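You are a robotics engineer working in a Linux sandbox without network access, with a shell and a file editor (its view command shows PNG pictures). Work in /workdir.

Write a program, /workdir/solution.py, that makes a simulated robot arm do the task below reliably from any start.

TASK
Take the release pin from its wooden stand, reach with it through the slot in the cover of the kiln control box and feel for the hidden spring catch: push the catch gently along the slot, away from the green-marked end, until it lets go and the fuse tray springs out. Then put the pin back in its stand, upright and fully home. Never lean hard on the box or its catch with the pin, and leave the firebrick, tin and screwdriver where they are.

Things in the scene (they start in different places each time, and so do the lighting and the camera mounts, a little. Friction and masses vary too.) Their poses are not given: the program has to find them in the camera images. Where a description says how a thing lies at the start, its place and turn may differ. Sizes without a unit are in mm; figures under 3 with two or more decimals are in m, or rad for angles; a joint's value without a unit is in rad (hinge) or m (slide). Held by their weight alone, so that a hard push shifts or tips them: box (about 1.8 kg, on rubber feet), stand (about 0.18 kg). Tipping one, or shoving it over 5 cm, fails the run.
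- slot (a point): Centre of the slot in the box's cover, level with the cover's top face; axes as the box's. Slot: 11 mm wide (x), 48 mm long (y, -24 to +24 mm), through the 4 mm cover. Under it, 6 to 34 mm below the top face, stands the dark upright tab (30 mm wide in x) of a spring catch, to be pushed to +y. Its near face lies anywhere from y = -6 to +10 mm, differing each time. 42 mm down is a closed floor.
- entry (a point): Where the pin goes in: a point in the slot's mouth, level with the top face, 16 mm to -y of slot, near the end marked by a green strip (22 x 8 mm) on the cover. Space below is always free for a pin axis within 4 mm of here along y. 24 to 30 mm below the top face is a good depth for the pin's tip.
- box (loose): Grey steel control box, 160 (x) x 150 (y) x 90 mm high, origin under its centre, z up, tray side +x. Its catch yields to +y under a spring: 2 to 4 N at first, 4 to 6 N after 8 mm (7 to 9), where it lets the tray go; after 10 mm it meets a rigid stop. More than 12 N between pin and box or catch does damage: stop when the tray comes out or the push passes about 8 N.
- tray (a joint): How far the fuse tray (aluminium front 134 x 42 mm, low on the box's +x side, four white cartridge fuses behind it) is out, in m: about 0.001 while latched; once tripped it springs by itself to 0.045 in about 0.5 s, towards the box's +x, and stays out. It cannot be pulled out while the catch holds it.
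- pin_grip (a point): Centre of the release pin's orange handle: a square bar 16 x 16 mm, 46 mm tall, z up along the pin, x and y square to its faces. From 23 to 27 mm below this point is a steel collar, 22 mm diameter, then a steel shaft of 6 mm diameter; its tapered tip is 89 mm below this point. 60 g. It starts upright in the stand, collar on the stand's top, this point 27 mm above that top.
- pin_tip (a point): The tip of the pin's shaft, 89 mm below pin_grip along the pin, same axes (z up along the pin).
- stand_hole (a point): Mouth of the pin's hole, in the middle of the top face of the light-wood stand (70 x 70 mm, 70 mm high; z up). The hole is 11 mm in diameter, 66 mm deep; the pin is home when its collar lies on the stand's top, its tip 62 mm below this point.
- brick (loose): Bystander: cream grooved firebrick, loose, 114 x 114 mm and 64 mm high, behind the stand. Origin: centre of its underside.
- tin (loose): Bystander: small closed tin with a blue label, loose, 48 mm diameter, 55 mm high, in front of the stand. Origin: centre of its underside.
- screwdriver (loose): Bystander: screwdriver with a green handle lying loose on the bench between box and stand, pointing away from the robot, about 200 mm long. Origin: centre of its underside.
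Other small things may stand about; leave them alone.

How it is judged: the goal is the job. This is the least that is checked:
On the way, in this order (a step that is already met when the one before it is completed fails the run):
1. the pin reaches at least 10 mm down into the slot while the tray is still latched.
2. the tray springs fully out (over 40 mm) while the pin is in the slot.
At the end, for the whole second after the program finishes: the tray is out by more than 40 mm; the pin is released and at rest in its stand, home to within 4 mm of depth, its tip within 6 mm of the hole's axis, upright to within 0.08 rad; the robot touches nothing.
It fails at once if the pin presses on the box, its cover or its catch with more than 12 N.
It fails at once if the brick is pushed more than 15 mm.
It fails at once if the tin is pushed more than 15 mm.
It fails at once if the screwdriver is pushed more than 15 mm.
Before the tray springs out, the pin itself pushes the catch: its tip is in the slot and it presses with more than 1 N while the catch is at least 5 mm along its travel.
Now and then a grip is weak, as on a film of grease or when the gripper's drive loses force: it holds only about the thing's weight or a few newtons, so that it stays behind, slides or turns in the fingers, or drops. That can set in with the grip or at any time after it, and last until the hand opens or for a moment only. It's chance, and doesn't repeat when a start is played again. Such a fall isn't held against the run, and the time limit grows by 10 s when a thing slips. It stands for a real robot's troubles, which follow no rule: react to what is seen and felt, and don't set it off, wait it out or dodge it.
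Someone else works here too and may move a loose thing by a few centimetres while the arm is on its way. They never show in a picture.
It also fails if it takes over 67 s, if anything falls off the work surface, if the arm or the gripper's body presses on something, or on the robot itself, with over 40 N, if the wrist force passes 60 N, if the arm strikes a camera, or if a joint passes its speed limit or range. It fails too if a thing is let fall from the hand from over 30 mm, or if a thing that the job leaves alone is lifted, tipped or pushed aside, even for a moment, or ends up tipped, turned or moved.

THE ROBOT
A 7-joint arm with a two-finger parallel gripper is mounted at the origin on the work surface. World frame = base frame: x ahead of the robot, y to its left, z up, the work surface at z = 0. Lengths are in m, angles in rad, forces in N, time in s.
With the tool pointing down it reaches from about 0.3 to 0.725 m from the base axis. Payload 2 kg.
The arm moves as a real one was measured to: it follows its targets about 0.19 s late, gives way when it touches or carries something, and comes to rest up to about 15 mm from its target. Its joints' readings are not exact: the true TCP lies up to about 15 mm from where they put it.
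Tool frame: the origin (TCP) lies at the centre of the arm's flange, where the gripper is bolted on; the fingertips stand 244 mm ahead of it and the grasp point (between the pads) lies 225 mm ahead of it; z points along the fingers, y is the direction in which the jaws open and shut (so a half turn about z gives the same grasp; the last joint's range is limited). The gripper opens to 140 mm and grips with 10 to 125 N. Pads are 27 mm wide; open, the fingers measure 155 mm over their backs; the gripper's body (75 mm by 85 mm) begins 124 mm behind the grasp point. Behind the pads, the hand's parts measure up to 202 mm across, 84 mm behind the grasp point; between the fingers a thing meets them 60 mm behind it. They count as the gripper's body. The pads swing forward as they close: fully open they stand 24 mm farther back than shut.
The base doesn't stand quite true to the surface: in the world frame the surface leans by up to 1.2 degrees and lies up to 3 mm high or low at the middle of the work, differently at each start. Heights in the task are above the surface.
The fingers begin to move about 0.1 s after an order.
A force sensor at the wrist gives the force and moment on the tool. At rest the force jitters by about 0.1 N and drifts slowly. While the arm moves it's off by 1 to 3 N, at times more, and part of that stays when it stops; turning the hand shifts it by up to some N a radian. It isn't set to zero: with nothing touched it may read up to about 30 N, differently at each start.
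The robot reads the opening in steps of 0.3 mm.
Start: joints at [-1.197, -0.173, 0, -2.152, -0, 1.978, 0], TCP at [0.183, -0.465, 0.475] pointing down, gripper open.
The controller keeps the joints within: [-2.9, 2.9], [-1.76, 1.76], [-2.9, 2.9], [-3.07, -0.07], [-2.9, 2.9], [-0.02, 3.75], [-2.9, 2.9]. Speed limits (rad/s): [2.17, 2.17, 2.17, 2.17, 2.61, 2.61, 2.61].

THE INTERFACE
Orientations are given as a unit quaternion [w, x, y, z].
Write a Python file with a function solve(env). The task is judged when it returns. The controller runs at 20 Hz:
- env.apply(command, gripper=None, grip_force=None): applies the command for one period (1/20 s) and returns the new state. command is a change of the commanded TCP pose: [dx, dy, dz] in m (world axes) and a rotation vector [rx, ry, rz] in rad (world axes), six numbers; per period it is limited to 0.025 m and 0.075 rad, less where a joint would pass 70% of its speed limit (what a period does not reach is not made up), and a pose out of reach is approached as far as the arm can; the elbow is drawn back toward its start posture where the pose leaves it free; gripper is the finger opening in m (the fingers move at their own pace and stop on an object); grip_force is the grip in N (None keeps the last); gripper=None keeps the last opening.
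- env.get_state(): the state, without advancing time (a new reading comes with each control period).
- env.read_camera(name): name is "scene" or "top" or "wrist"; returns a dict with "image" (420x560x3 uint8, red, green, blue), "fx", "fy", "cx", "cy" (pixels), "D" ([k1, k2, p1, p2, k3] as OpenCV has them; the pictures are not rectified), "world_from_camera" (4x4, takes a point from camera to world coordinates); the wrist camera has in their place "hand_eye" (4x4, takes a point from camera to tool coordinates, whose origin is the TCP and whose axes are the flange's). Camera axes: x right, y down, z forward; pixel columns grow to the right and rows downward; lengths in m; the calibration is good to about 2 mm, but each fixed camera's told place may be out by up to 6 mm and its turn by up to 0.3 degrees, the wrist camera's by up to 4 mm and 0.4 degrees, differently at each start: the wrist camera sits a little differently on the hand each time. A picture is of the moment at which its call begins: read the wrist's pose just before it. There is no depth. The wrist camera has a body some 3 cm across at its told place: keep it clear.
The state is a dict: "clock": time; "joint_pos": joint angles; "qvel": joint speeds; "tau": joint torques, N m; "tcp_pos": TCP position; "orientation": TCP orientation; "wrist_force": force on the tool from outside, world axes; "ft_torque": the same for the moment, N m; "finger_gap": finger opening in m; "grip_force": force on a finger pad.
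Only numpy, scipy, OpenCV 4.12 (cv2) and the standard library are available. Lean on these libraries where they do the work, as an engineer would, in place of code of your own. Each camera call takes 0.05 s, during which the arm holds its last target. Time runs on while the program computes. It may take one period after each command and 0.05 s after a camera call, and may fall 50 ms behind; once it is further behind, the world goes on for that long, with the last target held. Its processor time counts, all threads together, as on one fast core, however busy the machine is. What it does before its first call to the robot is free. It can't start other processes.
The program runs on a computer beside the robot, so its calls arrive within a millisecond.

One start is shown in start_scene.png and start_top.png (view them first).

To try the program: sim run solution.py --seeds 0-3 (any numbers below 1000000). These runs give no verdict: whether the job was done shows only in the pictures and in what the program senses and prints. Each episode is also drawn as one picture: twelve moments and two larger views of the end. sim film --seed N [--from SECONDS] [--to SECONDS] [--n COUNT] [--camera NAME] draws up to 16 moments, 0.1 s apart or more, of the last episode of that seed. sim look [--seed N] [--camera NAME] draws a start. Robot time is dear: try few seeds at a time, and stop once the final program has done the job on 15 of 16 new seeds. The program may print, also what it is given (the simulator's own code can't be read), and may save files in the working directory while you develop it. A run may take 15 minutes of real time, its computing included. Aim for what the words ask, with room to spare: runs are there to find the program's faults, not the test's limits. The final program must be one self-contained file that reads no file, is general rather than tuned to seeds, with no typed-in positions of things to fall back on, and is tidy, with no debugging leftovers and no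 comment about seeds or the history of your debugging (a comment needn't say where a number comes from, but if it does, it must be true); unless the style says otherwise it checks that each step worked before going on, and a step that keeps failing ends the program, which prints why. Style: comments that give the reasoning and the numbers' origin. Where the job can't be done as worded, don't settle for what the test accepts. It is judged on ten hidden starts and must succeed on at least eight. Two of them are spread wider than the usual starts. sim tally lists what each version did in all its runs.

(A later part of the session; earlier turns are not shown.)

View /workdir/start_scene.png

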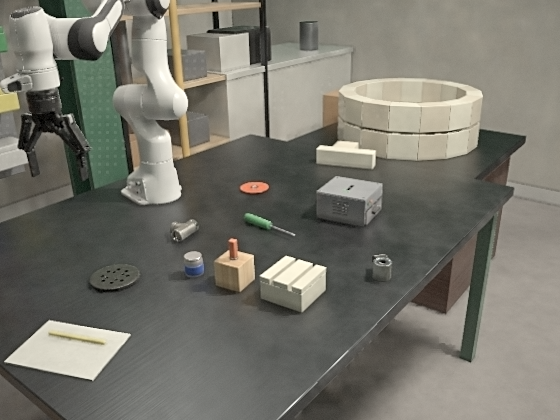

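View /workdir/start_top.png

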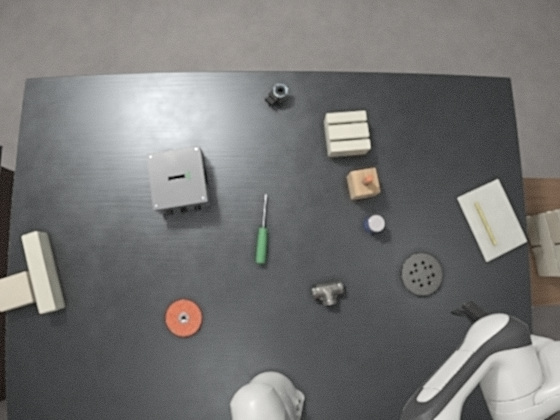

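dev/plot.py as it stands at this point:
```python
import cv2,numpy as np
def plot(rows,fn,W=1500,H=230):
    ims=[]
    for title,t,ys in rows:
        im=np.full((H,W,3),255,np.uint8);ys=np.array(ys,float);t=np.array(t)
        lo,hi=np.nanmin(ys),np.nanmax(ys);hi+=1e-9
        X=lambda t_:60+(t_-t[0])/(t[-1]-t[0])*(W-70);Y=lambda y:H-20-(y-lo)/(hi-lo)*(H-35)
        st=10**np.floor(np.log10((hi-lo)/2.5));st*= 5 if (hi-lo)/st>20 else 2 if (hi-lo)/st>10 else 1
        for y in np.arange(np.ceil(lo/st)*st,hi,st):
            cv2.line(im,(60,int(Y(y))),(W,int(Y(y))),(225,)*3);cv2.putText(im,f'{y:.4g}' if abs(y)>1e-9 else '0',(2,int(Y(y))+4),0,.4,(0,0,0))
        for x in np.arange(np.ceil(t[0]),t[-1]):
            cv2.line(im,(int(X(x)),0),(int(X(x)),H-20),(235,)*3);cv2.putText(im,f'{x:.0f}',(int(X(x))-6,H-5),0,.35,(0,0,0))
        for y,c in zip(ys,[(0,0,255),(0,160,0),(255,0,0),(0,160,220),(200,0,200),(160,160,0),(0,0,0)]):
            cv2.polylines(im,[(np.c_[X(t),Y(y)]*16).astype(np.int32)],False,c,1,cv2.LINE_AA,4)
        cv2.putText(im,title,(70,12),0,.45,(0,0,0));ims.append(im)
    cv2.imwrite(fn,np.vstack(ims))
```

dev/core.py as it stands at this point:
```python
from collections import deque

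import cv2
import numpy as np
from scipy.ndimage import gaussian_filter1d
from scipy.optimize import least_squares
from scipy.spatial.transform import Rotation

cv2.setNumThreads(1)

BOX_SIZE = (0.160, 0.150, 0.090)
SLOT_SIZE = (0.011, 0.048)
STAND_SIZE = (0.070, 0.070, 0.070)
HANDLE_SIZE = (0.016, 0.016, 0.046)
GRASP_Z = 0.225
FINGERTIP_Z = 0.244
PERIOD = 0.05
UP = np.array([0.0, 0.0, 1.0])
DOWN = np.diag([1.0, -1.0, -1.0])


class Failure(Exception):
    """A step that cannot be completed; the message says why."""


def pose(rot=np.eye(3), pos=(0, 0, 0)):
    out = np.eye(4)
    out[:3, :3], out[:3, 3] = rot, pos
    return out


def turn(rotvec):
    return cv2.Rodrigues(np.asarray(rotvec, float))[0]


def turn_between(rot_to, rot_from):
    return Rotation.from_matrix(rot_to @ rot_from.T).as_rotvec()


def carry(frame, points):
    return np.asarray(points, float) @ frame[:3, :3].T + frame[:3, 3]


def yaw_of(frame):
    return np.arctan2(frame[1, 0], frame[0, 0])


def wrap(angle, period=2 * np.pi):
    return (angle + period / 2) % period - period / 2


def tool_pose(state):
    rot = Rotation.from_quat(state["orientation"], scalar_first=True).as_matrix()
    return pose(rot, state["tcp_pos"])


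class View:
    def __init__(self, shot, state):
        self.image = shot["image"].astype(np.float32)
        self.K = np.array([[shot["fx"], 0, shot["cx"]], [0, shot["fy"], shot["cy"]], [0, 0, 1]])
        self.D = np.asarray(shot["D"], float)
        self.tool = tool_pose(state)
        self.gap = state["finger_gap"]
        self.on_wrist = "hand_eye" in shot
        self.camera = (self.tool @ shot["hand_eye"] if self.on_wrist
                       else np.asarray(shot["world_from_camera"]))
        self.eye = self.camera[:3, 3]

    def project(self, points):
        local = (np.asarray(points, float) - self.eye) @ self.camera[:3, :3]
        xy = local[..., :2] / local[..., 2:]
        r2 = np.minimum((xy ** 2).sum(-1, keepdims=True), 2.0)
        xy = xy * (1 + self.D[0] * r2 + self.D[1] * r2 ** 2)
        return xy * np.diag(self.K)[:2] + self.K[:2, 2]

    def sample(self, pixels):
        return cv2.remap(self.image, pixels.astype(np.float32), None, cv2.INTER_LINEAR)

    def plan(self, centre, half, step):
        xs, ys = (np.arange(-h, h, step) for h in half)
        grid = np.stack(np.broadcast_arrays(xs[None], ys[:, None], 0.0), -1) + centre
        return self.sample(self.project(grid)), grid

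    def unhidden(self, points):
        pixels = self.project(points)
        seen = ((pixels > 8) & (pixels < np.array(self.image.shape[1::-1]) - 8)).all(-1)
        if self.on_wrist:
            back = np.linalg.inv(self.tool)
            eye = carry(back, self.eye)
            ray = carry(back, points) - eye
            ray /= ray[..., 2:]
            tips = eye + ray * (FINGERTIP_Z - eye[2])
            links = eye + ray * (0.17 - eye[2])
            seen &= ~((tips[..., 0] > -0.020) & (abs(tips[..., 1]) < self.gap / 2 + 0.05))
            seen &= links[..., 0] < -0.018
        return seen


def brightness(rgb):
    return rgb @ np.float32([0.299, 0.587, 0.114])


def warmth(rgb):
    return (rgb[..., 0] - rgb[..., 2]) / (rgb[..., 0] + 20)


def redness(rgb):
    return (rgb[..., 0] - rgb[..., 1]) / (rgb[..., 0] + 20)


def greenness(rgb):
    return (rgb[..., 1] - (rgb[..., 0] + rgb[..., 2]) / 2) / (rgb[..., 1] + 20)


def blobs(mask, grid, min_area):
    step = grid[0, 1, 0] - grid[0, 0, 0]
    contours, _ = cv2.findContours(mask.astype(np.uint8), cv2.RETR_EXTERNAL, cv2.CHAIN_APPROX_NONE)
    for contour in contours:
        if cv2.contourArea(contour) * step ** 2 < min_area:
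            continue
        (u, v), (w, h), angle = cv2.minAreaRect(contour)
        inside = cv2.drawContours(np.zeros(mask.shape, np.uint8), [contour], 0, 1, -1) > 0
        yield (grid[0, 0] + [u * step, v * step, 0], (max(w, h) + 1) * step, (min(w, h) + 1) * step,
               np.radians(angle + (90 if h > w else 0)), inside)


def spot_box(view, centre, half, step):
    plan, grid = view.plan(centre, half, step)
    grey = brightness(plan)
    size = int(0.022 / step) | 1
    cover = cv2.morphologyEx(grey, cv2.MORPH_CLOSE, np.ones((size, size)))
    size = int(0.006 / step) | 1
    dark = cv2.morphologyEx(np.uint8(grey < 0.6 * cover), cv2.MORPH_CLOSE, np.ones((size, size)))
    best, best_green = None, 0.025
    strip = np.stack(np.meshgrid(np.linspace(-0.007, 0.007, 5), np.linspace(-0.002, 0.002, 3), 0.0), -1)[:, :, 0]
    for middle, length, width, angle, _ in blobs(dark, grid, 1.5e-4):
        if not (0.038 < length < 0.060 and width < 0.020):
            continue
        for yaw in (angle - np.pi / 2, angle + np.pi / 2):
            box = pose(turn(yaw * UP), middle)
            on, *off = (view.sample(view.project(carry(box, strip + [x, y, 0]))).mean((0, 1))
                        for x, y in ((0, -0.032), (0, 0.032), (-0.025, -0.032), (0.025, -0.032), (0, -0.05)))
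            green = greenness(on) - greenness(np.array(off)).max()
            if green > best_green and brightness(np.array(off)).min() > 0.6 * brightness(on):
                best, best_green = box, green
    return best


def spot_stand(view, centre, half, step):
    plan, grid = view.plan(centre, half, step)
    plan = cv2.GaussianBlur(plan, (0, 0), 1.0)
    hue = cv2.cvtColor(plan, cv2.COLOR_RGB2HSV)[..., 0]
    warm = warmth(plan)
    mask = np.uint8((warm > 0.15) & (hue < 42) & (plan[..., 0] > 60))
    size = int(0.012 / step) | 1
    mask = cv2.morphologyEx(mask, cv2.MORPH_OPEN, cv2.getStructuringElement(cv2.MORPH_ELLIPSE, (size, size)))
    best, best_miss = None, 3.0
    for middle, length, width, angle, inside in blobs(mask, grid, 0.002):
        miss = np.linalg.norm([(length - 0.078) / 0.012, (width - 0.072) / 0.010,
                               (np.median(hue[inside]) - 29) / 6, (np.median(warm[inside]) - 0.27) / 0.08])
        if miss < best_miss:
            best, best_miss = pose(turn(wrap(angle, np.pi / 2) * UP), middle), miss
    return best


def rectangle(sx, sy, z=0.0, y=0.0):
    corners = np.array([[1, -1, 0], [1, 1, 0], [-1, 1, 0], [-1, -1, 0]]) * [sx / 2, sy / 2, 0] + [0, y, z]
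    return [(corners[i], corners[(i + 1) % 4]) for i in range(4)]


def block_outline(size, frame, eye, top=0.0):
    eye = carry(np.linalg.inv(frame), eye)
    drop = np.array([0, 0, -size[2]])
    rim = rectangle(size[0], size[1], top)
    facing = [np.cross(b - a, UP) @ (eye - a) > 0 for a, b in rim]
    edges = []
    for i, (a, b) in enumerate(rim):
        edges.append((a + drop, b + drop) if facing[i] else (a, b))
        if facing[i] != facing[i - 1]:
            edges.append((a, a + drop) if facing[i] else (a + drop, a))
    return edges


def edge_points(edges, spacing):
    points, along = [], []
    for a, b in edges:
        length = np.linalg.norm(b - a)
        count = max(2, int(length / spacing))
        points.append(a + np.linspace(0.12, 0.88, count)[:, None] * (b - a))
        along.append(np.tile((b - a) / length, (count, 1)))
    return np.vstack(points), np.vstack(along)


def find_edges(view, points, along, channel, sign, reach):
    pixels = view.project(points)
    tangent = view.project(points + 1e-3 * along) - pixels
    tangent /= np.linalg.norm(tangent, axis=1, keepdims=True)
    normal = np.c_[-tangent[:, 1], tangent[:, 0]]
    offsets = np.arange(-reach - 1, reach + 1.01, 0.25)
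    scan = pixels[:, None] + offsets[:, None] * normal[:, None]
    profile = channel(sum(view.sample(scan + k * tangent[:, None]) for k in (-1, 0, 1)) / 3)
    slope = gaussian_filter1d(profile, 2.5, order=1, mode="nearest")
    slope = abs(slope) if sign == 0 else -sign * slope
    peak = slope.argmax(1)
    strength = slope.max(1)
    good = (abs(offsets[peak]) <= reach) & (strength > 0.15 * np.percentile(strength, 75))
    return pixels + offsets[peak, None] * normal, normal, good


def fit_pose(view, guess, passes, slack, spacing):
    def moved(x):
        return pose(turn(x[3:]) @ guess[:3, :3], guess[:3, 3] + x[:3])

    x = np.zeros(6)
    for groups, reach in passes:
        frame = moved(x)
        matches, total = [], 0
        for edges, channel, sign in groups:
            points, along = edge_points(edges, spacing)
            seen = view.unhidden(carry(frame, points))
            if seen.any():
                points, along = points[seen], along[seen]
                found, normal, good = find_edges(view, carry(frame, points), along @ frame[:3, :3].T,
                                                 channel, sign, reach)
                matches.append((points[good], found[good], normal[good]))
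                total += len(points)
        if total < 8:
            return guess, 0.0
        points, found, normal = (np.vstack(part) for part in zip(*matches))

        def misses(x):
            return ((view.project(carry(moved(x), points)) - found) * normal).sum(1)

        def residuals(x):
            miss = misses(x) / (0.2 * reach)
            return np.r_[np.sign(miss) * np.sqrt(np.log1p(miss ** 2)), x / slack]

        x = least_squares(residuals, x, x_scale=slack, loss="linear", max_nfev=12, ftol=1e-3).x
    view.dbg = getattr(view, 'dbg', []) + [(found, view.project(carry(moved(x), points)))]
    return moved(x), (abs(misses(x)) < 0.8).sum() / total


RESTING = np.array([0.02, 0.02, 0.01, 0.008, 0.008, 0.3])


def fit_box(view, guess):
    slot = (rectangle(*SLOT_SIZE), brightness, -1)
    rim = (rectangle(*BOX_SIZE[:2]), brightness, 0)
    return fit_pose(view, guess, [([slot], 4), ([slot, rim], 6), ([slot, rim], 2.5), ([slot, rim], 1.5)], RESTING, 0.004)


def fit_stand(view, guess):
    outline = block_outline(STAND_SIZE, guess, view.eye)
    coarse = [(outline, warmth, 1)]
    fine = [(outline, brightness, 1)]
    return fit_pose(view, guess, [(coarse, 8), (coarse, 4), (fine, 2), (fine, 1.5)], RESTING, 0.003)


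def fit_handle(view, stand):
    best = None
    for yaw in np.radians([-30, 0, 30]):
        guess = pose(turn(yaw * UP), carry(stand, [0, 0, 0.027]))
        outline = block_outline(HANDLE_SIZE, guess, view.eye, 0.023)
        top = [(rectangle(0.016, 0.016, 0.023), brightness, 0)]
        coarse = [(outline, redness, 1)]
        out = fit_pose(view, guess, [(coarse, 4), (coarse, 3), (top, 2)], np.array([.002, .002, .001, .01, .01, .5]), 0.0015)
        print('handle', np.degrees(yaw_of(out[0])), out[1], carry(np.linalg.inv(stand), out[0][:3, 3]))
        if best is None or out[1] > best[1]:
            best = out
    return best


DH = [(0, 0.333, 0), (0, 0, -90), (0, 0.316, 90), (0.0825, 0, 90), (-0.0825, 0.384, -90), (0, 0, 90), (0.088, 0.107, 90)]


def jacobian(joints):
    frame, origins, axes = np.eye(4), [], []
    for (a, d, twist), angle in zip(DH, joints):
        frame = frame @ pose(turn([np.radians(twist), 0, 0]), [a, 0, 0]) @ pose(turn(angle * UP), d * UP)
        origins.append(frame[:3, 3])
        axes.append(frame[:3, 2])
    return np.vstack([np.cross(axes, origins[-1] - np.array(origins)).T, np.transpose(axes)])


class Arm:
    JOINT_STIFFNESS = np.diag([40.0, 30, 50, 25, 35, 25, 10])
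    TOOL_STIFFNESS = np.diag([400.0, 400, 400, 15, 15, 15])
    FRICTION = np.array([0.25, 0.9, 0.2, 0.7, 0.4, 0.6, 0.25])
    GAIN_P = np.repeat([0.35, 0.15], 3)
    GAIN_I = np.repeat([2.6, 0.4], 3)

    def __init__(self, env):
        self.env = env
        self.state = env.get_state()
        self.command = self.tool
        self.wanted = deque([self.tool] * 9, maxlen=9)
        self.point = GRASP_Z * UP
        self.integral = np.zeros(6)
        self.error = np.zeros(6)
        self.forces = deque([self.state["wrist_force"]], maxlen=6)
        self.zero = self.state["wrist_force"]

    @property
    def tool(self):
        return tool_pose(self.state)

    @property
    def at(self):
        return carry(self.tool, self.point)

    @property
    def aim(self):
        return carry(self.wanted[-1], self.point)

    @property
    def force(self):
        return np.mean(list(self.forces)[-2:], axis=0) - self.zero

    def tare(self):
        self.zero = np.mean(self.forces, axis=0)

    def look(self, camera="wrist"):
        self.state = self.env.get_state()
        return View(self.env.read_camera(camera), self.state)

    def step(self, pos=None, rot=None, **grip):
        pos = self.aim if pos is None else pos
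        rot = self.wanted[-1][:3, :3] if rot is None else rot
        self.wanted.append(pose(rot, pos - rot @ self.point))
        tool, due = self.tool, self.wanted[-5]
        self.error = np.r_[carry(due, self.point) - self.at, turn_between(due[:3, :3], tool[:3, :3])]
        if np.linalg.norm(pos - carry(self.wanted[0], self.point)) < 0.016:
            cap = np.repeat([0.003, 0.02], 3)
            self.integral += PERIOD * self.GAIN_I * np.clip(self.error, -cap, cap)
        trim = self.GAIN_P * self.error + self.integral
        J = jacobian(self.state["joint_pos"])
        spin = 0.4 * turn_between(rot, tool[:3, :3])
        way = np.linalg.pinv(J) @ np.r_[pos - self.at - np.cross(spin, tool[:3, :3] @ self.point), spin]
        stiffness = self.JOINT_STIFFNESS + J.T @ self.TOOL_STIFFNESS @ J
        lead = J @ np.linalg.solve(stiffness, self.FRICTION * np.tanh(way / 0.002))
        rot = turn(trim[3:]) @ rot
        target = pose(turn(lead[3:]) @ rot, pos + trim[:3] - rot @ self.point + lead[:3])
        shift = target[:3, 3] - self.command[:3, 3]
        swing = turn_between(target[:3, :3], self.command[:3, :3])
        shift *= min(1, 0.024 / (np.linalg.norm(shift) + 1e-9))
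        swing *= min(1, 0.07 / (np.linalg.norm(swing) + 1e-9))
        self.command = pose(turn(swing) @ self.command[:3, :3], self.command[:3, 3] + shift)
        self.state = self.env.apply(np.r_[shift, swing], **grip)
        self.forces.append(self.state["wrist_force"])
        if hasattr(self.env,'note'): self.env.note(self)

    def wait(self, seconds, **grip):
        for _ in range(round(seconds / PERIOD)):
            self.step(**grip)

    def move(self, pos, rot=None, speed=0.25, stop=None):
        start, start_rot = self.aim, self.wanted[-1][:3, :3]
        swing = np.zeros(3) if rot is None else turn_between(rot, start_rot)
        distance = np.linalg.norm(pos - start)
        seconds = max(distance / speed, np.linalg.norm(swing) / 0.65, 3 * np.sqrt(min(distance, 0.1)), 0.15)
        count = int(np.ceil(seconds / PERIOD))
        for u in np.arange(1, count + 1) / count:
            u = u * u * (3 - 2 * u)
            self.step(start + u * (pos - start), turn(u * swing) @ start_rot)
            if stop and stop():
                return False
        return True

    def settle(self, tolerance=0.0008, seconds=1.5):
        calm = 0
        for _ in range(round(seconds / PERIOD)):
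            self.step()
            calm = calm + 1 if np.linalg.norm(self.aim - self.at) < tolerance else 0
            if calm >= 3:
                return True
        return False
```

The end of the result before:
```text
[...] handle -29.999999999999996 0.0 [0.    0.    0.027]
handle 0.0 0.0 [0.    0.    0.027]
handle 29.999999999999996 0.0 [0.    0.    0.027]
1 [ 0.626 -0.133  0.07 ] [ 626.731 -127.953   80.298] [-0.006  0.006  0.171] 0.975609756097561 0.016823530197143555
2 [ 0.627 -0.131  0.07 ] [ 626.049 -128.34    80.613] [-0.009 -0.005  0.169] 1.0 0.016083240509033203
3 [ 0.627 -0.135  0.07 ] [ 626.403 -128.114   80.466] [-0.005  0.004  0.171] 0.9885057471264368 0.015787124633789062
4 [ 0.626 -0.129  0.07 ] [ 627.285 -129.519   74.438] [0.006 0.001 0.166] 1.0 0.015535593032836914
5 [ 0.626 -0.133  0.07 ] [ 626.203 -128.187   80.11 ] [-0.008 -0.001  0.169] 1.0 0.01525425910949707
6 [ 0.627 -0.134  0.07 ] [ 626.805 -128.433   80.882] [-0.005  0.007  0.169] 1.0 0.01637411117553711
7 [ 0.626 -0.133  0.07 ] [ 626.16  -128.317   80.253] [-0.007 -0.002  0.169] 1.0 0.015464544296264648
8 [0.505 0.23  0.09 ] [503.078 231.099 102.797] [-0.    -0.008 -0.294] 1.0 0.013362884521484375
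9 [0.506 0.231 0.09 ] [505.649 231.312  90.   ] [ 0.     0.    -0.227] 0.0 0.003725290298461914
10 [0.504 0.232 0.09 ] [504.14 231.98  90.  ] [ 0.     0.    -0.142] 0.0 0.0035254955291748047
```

```bash
cd /workdir; cat > dev/p2.py <<'E'
exec(open('/workdir/dev/core.py').read());exec(open('/workdir/dev/rec.py').read())
def solve(env):
    env=Rec(env)
    try: go(env)
    finally: env.save()
def go(env):
    np.set_printoptions(precision=4,suppress=True)
    a=Arm(env);v=a.look('top')
    box=spot_box(v,[.53,0,.09],(.3,.52),.002);st=spot_stand(v,[.53,0,.07],(.3,.52),.002)
    a.step(gripper=.05,grip_force=80)
    a.move(st[:3,3]+[.03,0,.12],DOWN);a.wait(.3)
    v=a.look();st,q=fit_stand(v,spot_stand(v,st[:3,3],(.12,.12),.001));print(st[:3,3],q)
    h,q=fit_handle(v,st)
    R=turn(np.radians(20)*UP)@DOWN
    a.move(st[:3,3]+[0,0,.085],R);print(a.settle());a.look()
    a.move(st[:3,3]+[0,0,.033],R,.06);print(a.settle());a.look();a.tare()
    a.wait(1,gripper=0);a.look();print(a.state,a.force)
    for i in range(3):
        a.move(a.aim+[0,0,.03],R,.06);a.wait(.3);a.look();print(a.force)
    a.move(a.aim+[0,0,.06]);a.wait(.3);a.look()
    a.point=UP*.32
    R=turn(yaw_of(box)*UP)@DOWN
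    a.move(carry(box,[.02,-.016,.05]),R);a.wait(.3)
    v=a.look();box,q=fit_box(v,spot_box(v,box[:3,3],(.12,.12),.001));print(box[:3,3],q)
    a.move(carry(box,[0,-.016,.015]),R);print(a.settle())
    v=a.look();box,q=fit_box(v,box);print(box[:3,3],q);a.look('scene');a.look('top')
    a.move(carry(box,[0,-.045,.015]),R);print(a.settle())
    v=a.look();box,q=fit_box(v,box);print(box[:3,3],q)
E
sim run dev/p2.py --seeds 0; cat > dev/show.py <<'E'
import sys,pickle,cv2,numpy as np
d=pickle.load(open(f'/workdir/dev/logs/{sys.argv[1]}.pkl','rb'))
P=[(n,c,s) for n,c,s in d['pics'] if n=='wrist']
if len(sys.argv)>2: P=[P[i] for i in eval(sys.argv[2]) if i<len(P)]
o=[]
for n,c,s in P:
    im=cv2.resize(c['image'][175:295,195:315,::-1],None,fx=3.4,fy=3.4,interpolation=cv2.INTER_CUBIC);cv2.putText(im,f"{s['clock']:.1f}",(5,15),0,.5,(0,255,255));o.append(im)
while len(o)%4:o.append(o[0]*0)
cv2.imwrite('/workdir/dev/a.png',np.vstack([np.hstack(o[i:i+4]) for i in range(0,len(o),4)]))
E
cat > dev/pl.py <<'E'
import sys,pickle,cv2,numpy as np
from plot import plot
d=pickle.load(open(f'/workdir/dev/logs/{sys.argv[1]}.pkl','rb'));N=d['notes']
a,b=(float(sys.argv[2]),float(sys.argv[3])) if len(sys.argv)>2 else (0,99)
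m=[i for i,n in enumerate(N) if a<n[0]<b];t=[N[i][0] for i in m];A=lambda k:np.array([N[i][k] for i in m]);S=lambda k:np.array([d['log'][i][2][k] for i in m])
plot([('at',t,1e3*(A(2)-A(2)[0]).T),('err mm',t,np.clip(A(3)[:,:3]*1e3,-5,5).T),('rot err',t,np.clip(A(3)[:,3:]*1e3,-50,50).T),('force',t,A(5).T),('torque/.32',t,(S('ft_torque')-S('ft_torque')[0]).T/.32),('gap mm,grip/5',t,[np.minimum(S('finger_gap')*1e3,30),S('grip_force')/5])],'/workdir/dev/b.png',H=200)
E
python3 dev/show.py 0; python3 dev/pl.py 0
```

View /workdir/dev/a.png

View /workdir/dev/b.png

```text
seed 0: ran (18.2 s)
  peaks (forces smoothed over 0.04 s; joint_speed as a share of its limit): {'wrist_N': 2.28, 'joint_speed': 0.47}
  printed:
    [ 0.6264 -0.129   0.0819] 1.0
    handle -54.86984826107461 0.325 [-0.0008 -0.0008  0.0268]
    handle -19.287797644670754 0.375 [-0.0001 -0.0012  0.027 ]
    handle 19.351031095774168 0.425 [-0.0005 -0.0009  0.0266]
    False
    True
    {'clock': 7.25, 'joint_pos': array([-0.2701,  0.3656,  0.0757, -1.8139, -0.0367,  2.1774, -0.5269]), 'qvel': array([ 0.025 ,  0.0002, -0.0204,  0.0005,  0.0134,  0.0002,  0.0008]), 'tau': array([  0.1113, -42.523 ,   0.1042,  22.0652,   1.4845,   2.919 ,
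            -0.3538]), 'tcp_pos': array([ 0.627 , -0.1283,  0.3402]), 'orientation': array([ 0.0013,  0.9848,  0.1734, -0.001 ]), 'wrist_force': array([  3.3078,  12.0695, -24.7125]), 'ft_torque': array([ 0.0649, -0.2051, -0.0533]), 'grip_force': 78.53520959615707, 'finger_gap': 0.012639999999999998} [-0.4622  0.3292 -1.0798]
    [-0.2874  0.1754 -0.1207]
    [-0.6458 -0.6424 -0.1914]
    [-0.4604  0.0245 -0.2481]
    [0.5028 0.2309 0.1022] 0.889763779527559
    True
    [0.5022 0.2315 0.1023] 1.0
    False
    [0.5019 0.2309 0.1021] 1.0
    log 0
seed 0 drawn, picture: /workdir/pics/film_4_0.png
1 run
```

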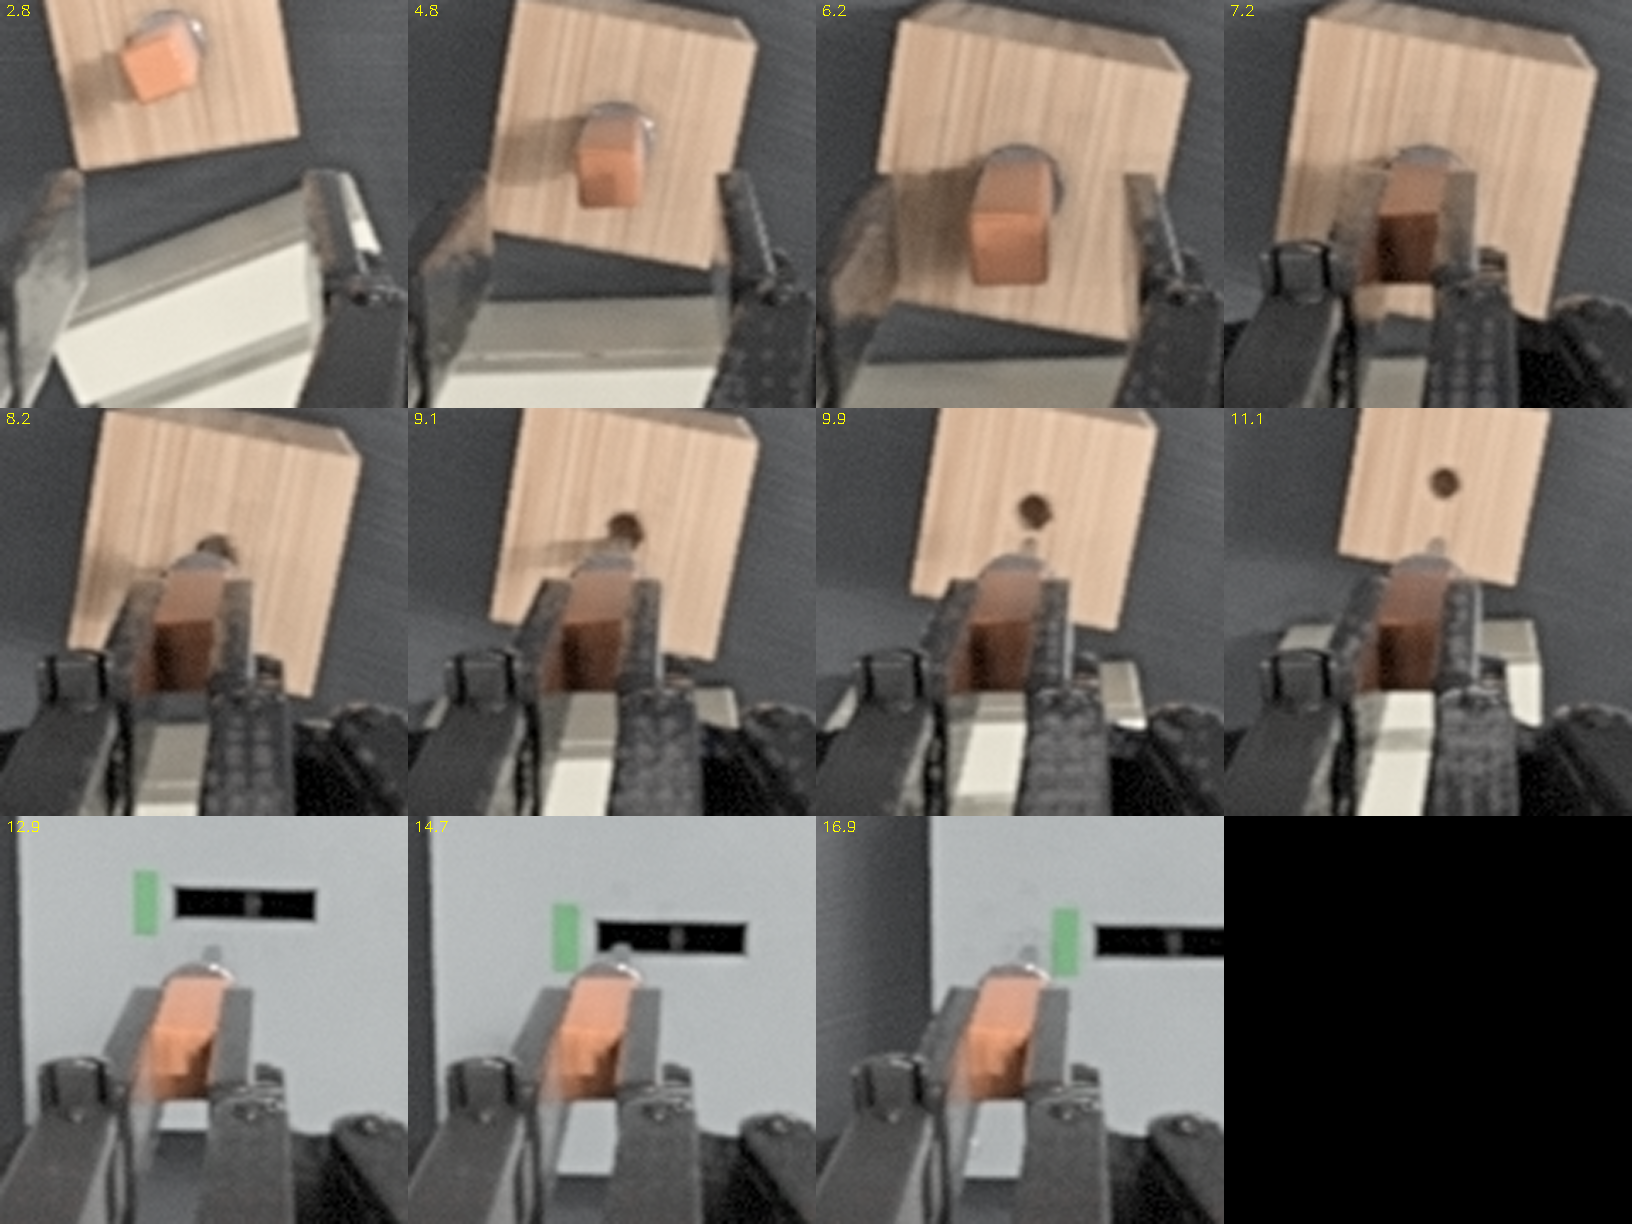

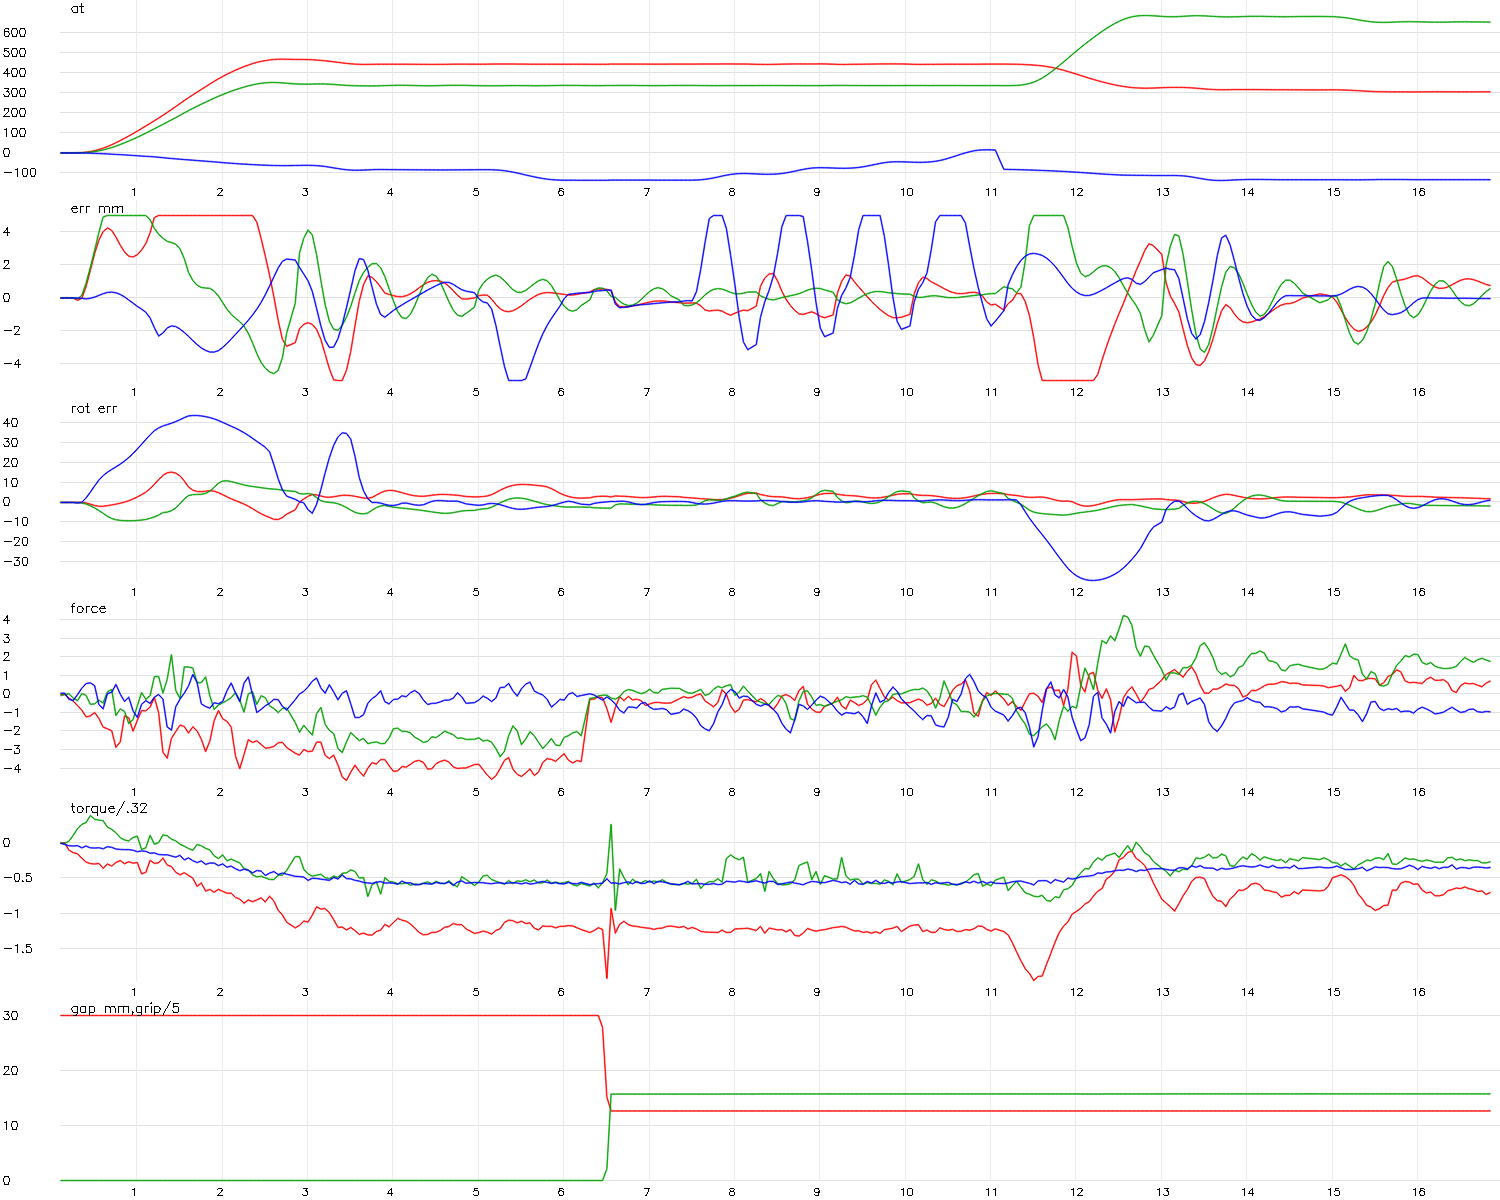

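```bash
cd /workdir/dev; cat > t2.py <<'E'
from core import *
import pickle,time
np.set_printoptions(precision=3,suppress=True)
log,pics=pickle.load(open('p1.pkl','rb'))
V=[View(c,st) for st,c in pics[3:5]]+[View(c,s) for n,c,s in pickle.load(open('logs/0.pkl','rb'))['pics'] if n=='wrist'][:8]
o=[];g=None
for v in V:
    g=spot_stand(v,[.62,-.12,.07],(.12,.12),.001) if len(o)<3 else f
    f,q=fit_stand(v,g);print(f[:3,3]*1e3,Rotation.from_matrix(f[:3,:3]).as_rotvec(),q)
    im=cv2.resize(v.image[150:280,190:320,::-1].astype(np.uint8),None,fx=3,fy=3,interpolation=cv2.INTER_CUBIC)
    for P,col in zip(v.dbg[-1],((0,255,0),(255,0,0))):
        for p in P: cv2.circle(im,tuple(np.int32(((p-[190,150]+.5)*3-.5)*8)),8,col,-1,cv2.LINE_AA,3)
    o.append(im)
cv2.imwrite('a.png',np.vstack([np.hstack(o[:5]),np.hstack(o[5:])]))
E
python3 t2.py
```

View /workdir/dev/a.png

```text
[ 626.403 -128.114   80.466] [-0.005  0.004  0.171] 0.9885057471264368
[ 627.285 -129.519   74.438] [0.006 0.001 0.166] 1.0
[ 626.368 -129.174   81.361] [-0.004 -0.014  0.157] 1.0
[ 625.953 -128.084   80.247] [ 0.007 -0.     0.169] 1.0
[ 625.135 -126.593   78.604] [ 0.007 -0.004  0.166] 0.9493670886075949
[ 625.134 -126.718   78.475] [ 0.009 -0.005  0.167] 0.9746835443037974
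[ 626.116 -127.577   79.287] [0.016 0.007 0.169] 0.9647058823529412
[ 625.828 -128.773   80.835] [0.013 0.    0.162] 1.0
[ 625.699 -129.79    82.35 ] [ 0.009 -0.004  0.158] 1.0
[ 626.832 -131.668   84.159] [0.011 0.004 0.158] 1.0
```

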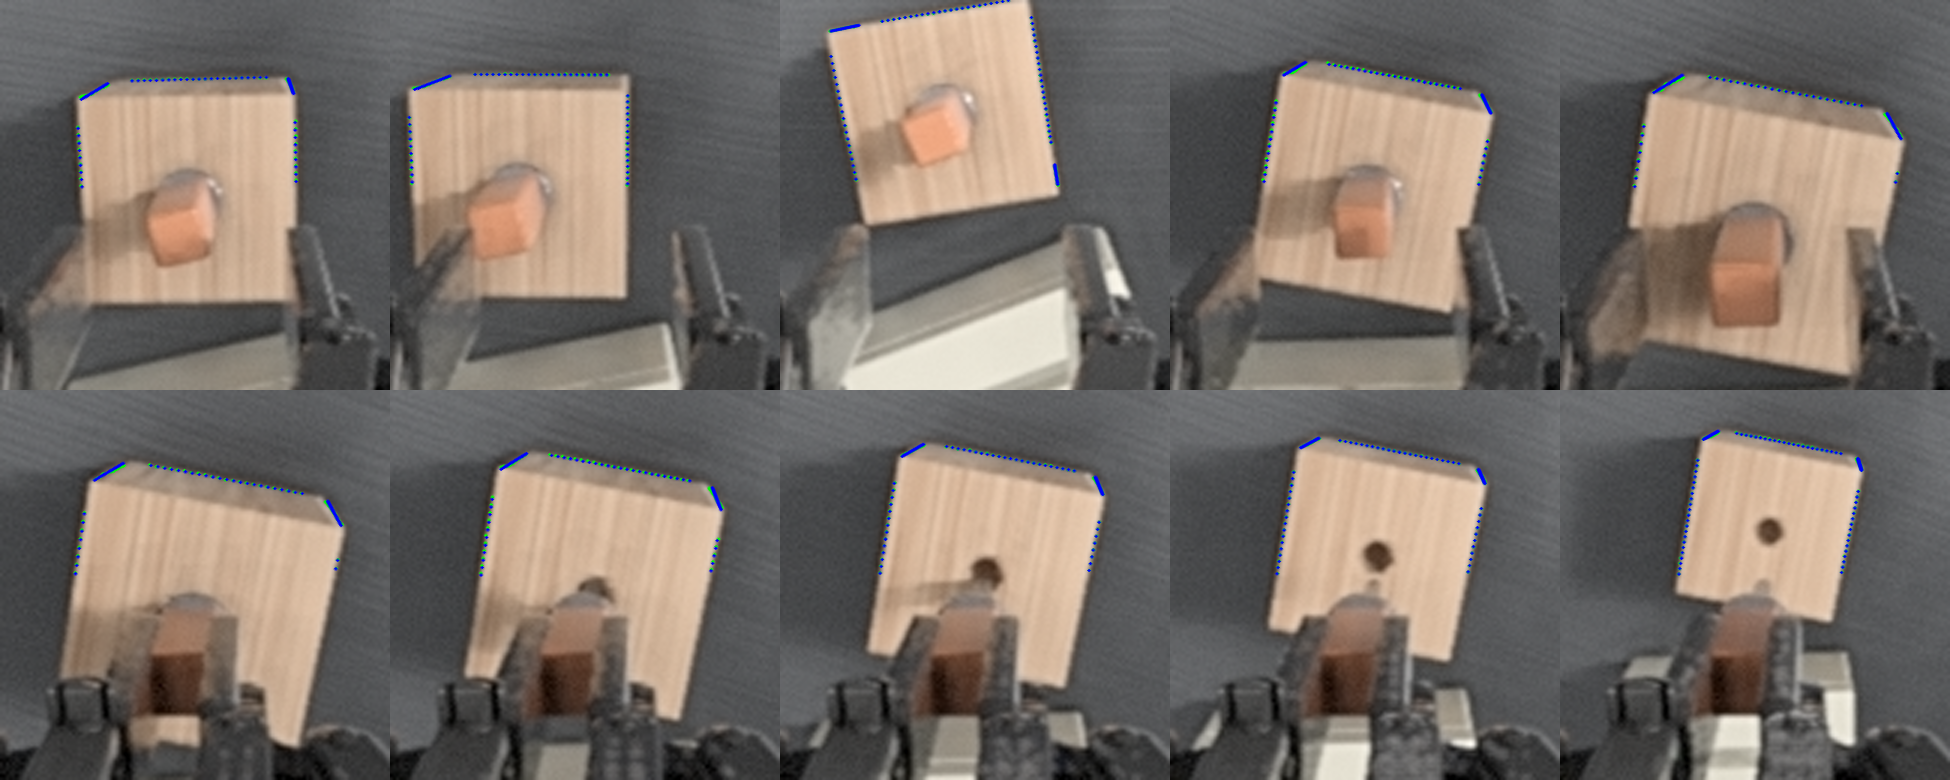

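```bash
cd /workdir/dev; python3 - <<'E'
s=open('core.py').read()
s=s.replace("""            points, along = edge_points(edges, spacing)
""","""            points, along = edge_points(edges(frame) if callable(edges) else edges, spacing)
""").replace("""    outline = block_outline(STAND_SIZE, guess, view.eye)
""","""    def outline(frame):
        return block_outline(STAND_SIZE, frame, view.eye)

""")
open('core.py','w').write(s)
E
cat > t3.py <<'E'
import core
from core import *
import pickle,time
np.set_printoptions(precision=1,suppress=True,linewidth=200)
log,pics=pickle.load(open('p1.pkl','rb'))
W=[View(c,s) for n,c,s in pickle.load(open('logs/0.pkl','rb'))['pics'] if n=='wrist']
V=[View(c,st) for st,c in pics[3:5]]+W[:8]
b0=core.brightness
for gam in (1,1.5,2.2):
    core.brightness=lambda x:(b0(x)/255)**gam
    f=spot_stand(V[0],[.62,-.12,.07],(.12,.12),.001);o=[]
    for v in V:
        f,q=fit_stand(v,f);o.append(np.r_[f[:3,3],v.eye[2]]*1e3)
    f=pose(turn(-.29*UP),[.502,.231,.1])
    for v in [View(c,st) for st,c in pics[8:10]]+W[8:]:
        f,q=fit_box(v,f);o.append(np.r_[f[:3,3],v.eye[2]]*1e3)
    print(gam);print(np.array(o).T)
print(b0(V[0].image[200,218:232]),b0(W[8].image[190,195:208]))
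E
python3 t3.py
```

```text
1
[[ 626.4  627.2  626.3  625.8  625.1  625.1  626.1  625.8  625.7  626.8  503.1  503.1  502.8  502.2  501.9]
 [-128.1 -129.  -129.3 -128.1 -126.6 -126.7 -127.5 -128.8 -129.8 -131.7  231.1  231.1  230.9  231.5  230.9]
 [  80.5   75.9   80.5   80.3   78.6   78.4   79.3   80.9   82.2   83.9  102.8  102.8  102.3  102.5  102.1]
 [ 369.3  369.7  392.8  372.4  320.3  320.8  352.9  382.1  411.7  470.9  450.   392.   438.9  417.4  417.9]]
1.5
[[ 626.5  627.4  626.5  626.1  625.7  625.8  626.3  626.   625.9  627.1  503.2  503.2  502.8  502.3  502. ]
 [-128.2 -129.3 -129.3 -128.1 -126.5 -126.5 -127.6 -128.7 -129.7 -131.7  231.1  231.1  231.   231.7  231. ]
 [  79.3   74.1   80.1   78.7   77.4   77.4   78.4   79.3   80.8   82.4  101.7  101.7  101.1  101.5  101.3]
 [ 369.3  369.7  392.8  372.4  320.3  320.8  352.9  382.1  411.7  470.9  450.   392.   438.9  417.4  417.9]]
2.2
[[ 626.7  627.7  626.8  626.4  626.1  626.1  626.5  626.3  626.2  627.3  503.3  503.3  502.9  502.4  502.1]
 [-128.3 -129.7 -129.4 -128.  -126.4 -126.4 -127.6 -128.6 -129.7 -131.7  231.1  231.1  231.   231.7  231.1]
 [  77.6   71.9   78.7   77.3   76.6   76.6   77.1   78.1   79.2   79.6  100.4  100.4  100.3  100.7  100.5]
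 [ 369.3  369.7  392.8  372.4  320.3  320.8  352.9  382.1  411.7  470.9  450.   392.   438.9  417.4  417.9]]
[191.5 183.  175.6 176.5 177.7 172.8 176.7 175.8 180.8 182.5 186.5 184.3 175.9 172.9] [ 69.9  67.9  63.9  56.9  74.5 121.5 173.2 192.8 190.9 189.8 187.8 185.9 185.9]
```

```bash
cd /workdir/dev; cat > t4.py <<'E'
from core import *
import pickle
np.set_printoptions(precision=1,suppress=True,linewidth=200)
log,pics=pickle.load(open('p1.pkl','rb'))
o=[]
for st,c in pics[1:8]:
    v=View(c,st);g=(brightness(v.image[195:205]).mean(0)/255)**2.2;d=gaussian_filter1d(np.interp(np.arange(5600)/10,np.arange(560),g),6,order=1)
    a=1800+d[1800:2500].argmax();b=2500+d[2500:3100].argmin();print(a/10,b/10,(b-a)/10,v.eye*1e3,st['joint_pos']*100)
    o.append(cv2.resize(c['image'][165:265,185:305,::-1],None,fx=4,fy=4,interpolation=cv2.INTER_CUBIC))
cv2.imwrite('a.png',np.hstack(o[2:5]))
E
python3 t4.py
```

View /workdir/dev/a.png

```text
214.7 285.7 71.0 [ 551.5 -113.3  371.4] [ -29.6   30.5   11.6 -176.8   -5.5  205.7  -30.2]
217.7 288.7 71.0 [ 566.  -112.4  370.6] [ -23.2   34.2    5.2 -171.5   -3.6  205.8  -30.8]
216.4 287.7 71.3 [ 556.4 -114.2  369.3] [ -21.7   32.     2.9 -175.    -2.6  205.8  -32. ]
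196.8 268.4 71.6 [555.8 -97.1 369.7] [ -18.6   30.9    2.7 -176.4   -2.2  205.8  -32. ]
213.6 284.9 71.3 [ 553.2 -111.2  369.7] [ -18.7   30.9    0.  -176.4   -2.1  205.8  -32.1]
219.3 286.9 67.6 [ 553.2 -111.2  384.2] [ -18.7   28.6    0.  -176.    -2.1  205.8  -32.1]
214.5 284.6 70.1 [ 551.2 -110.9  374.1] [ -18.7   29.7    0.  -177.1   -2.1  205.8  -32.1]
```

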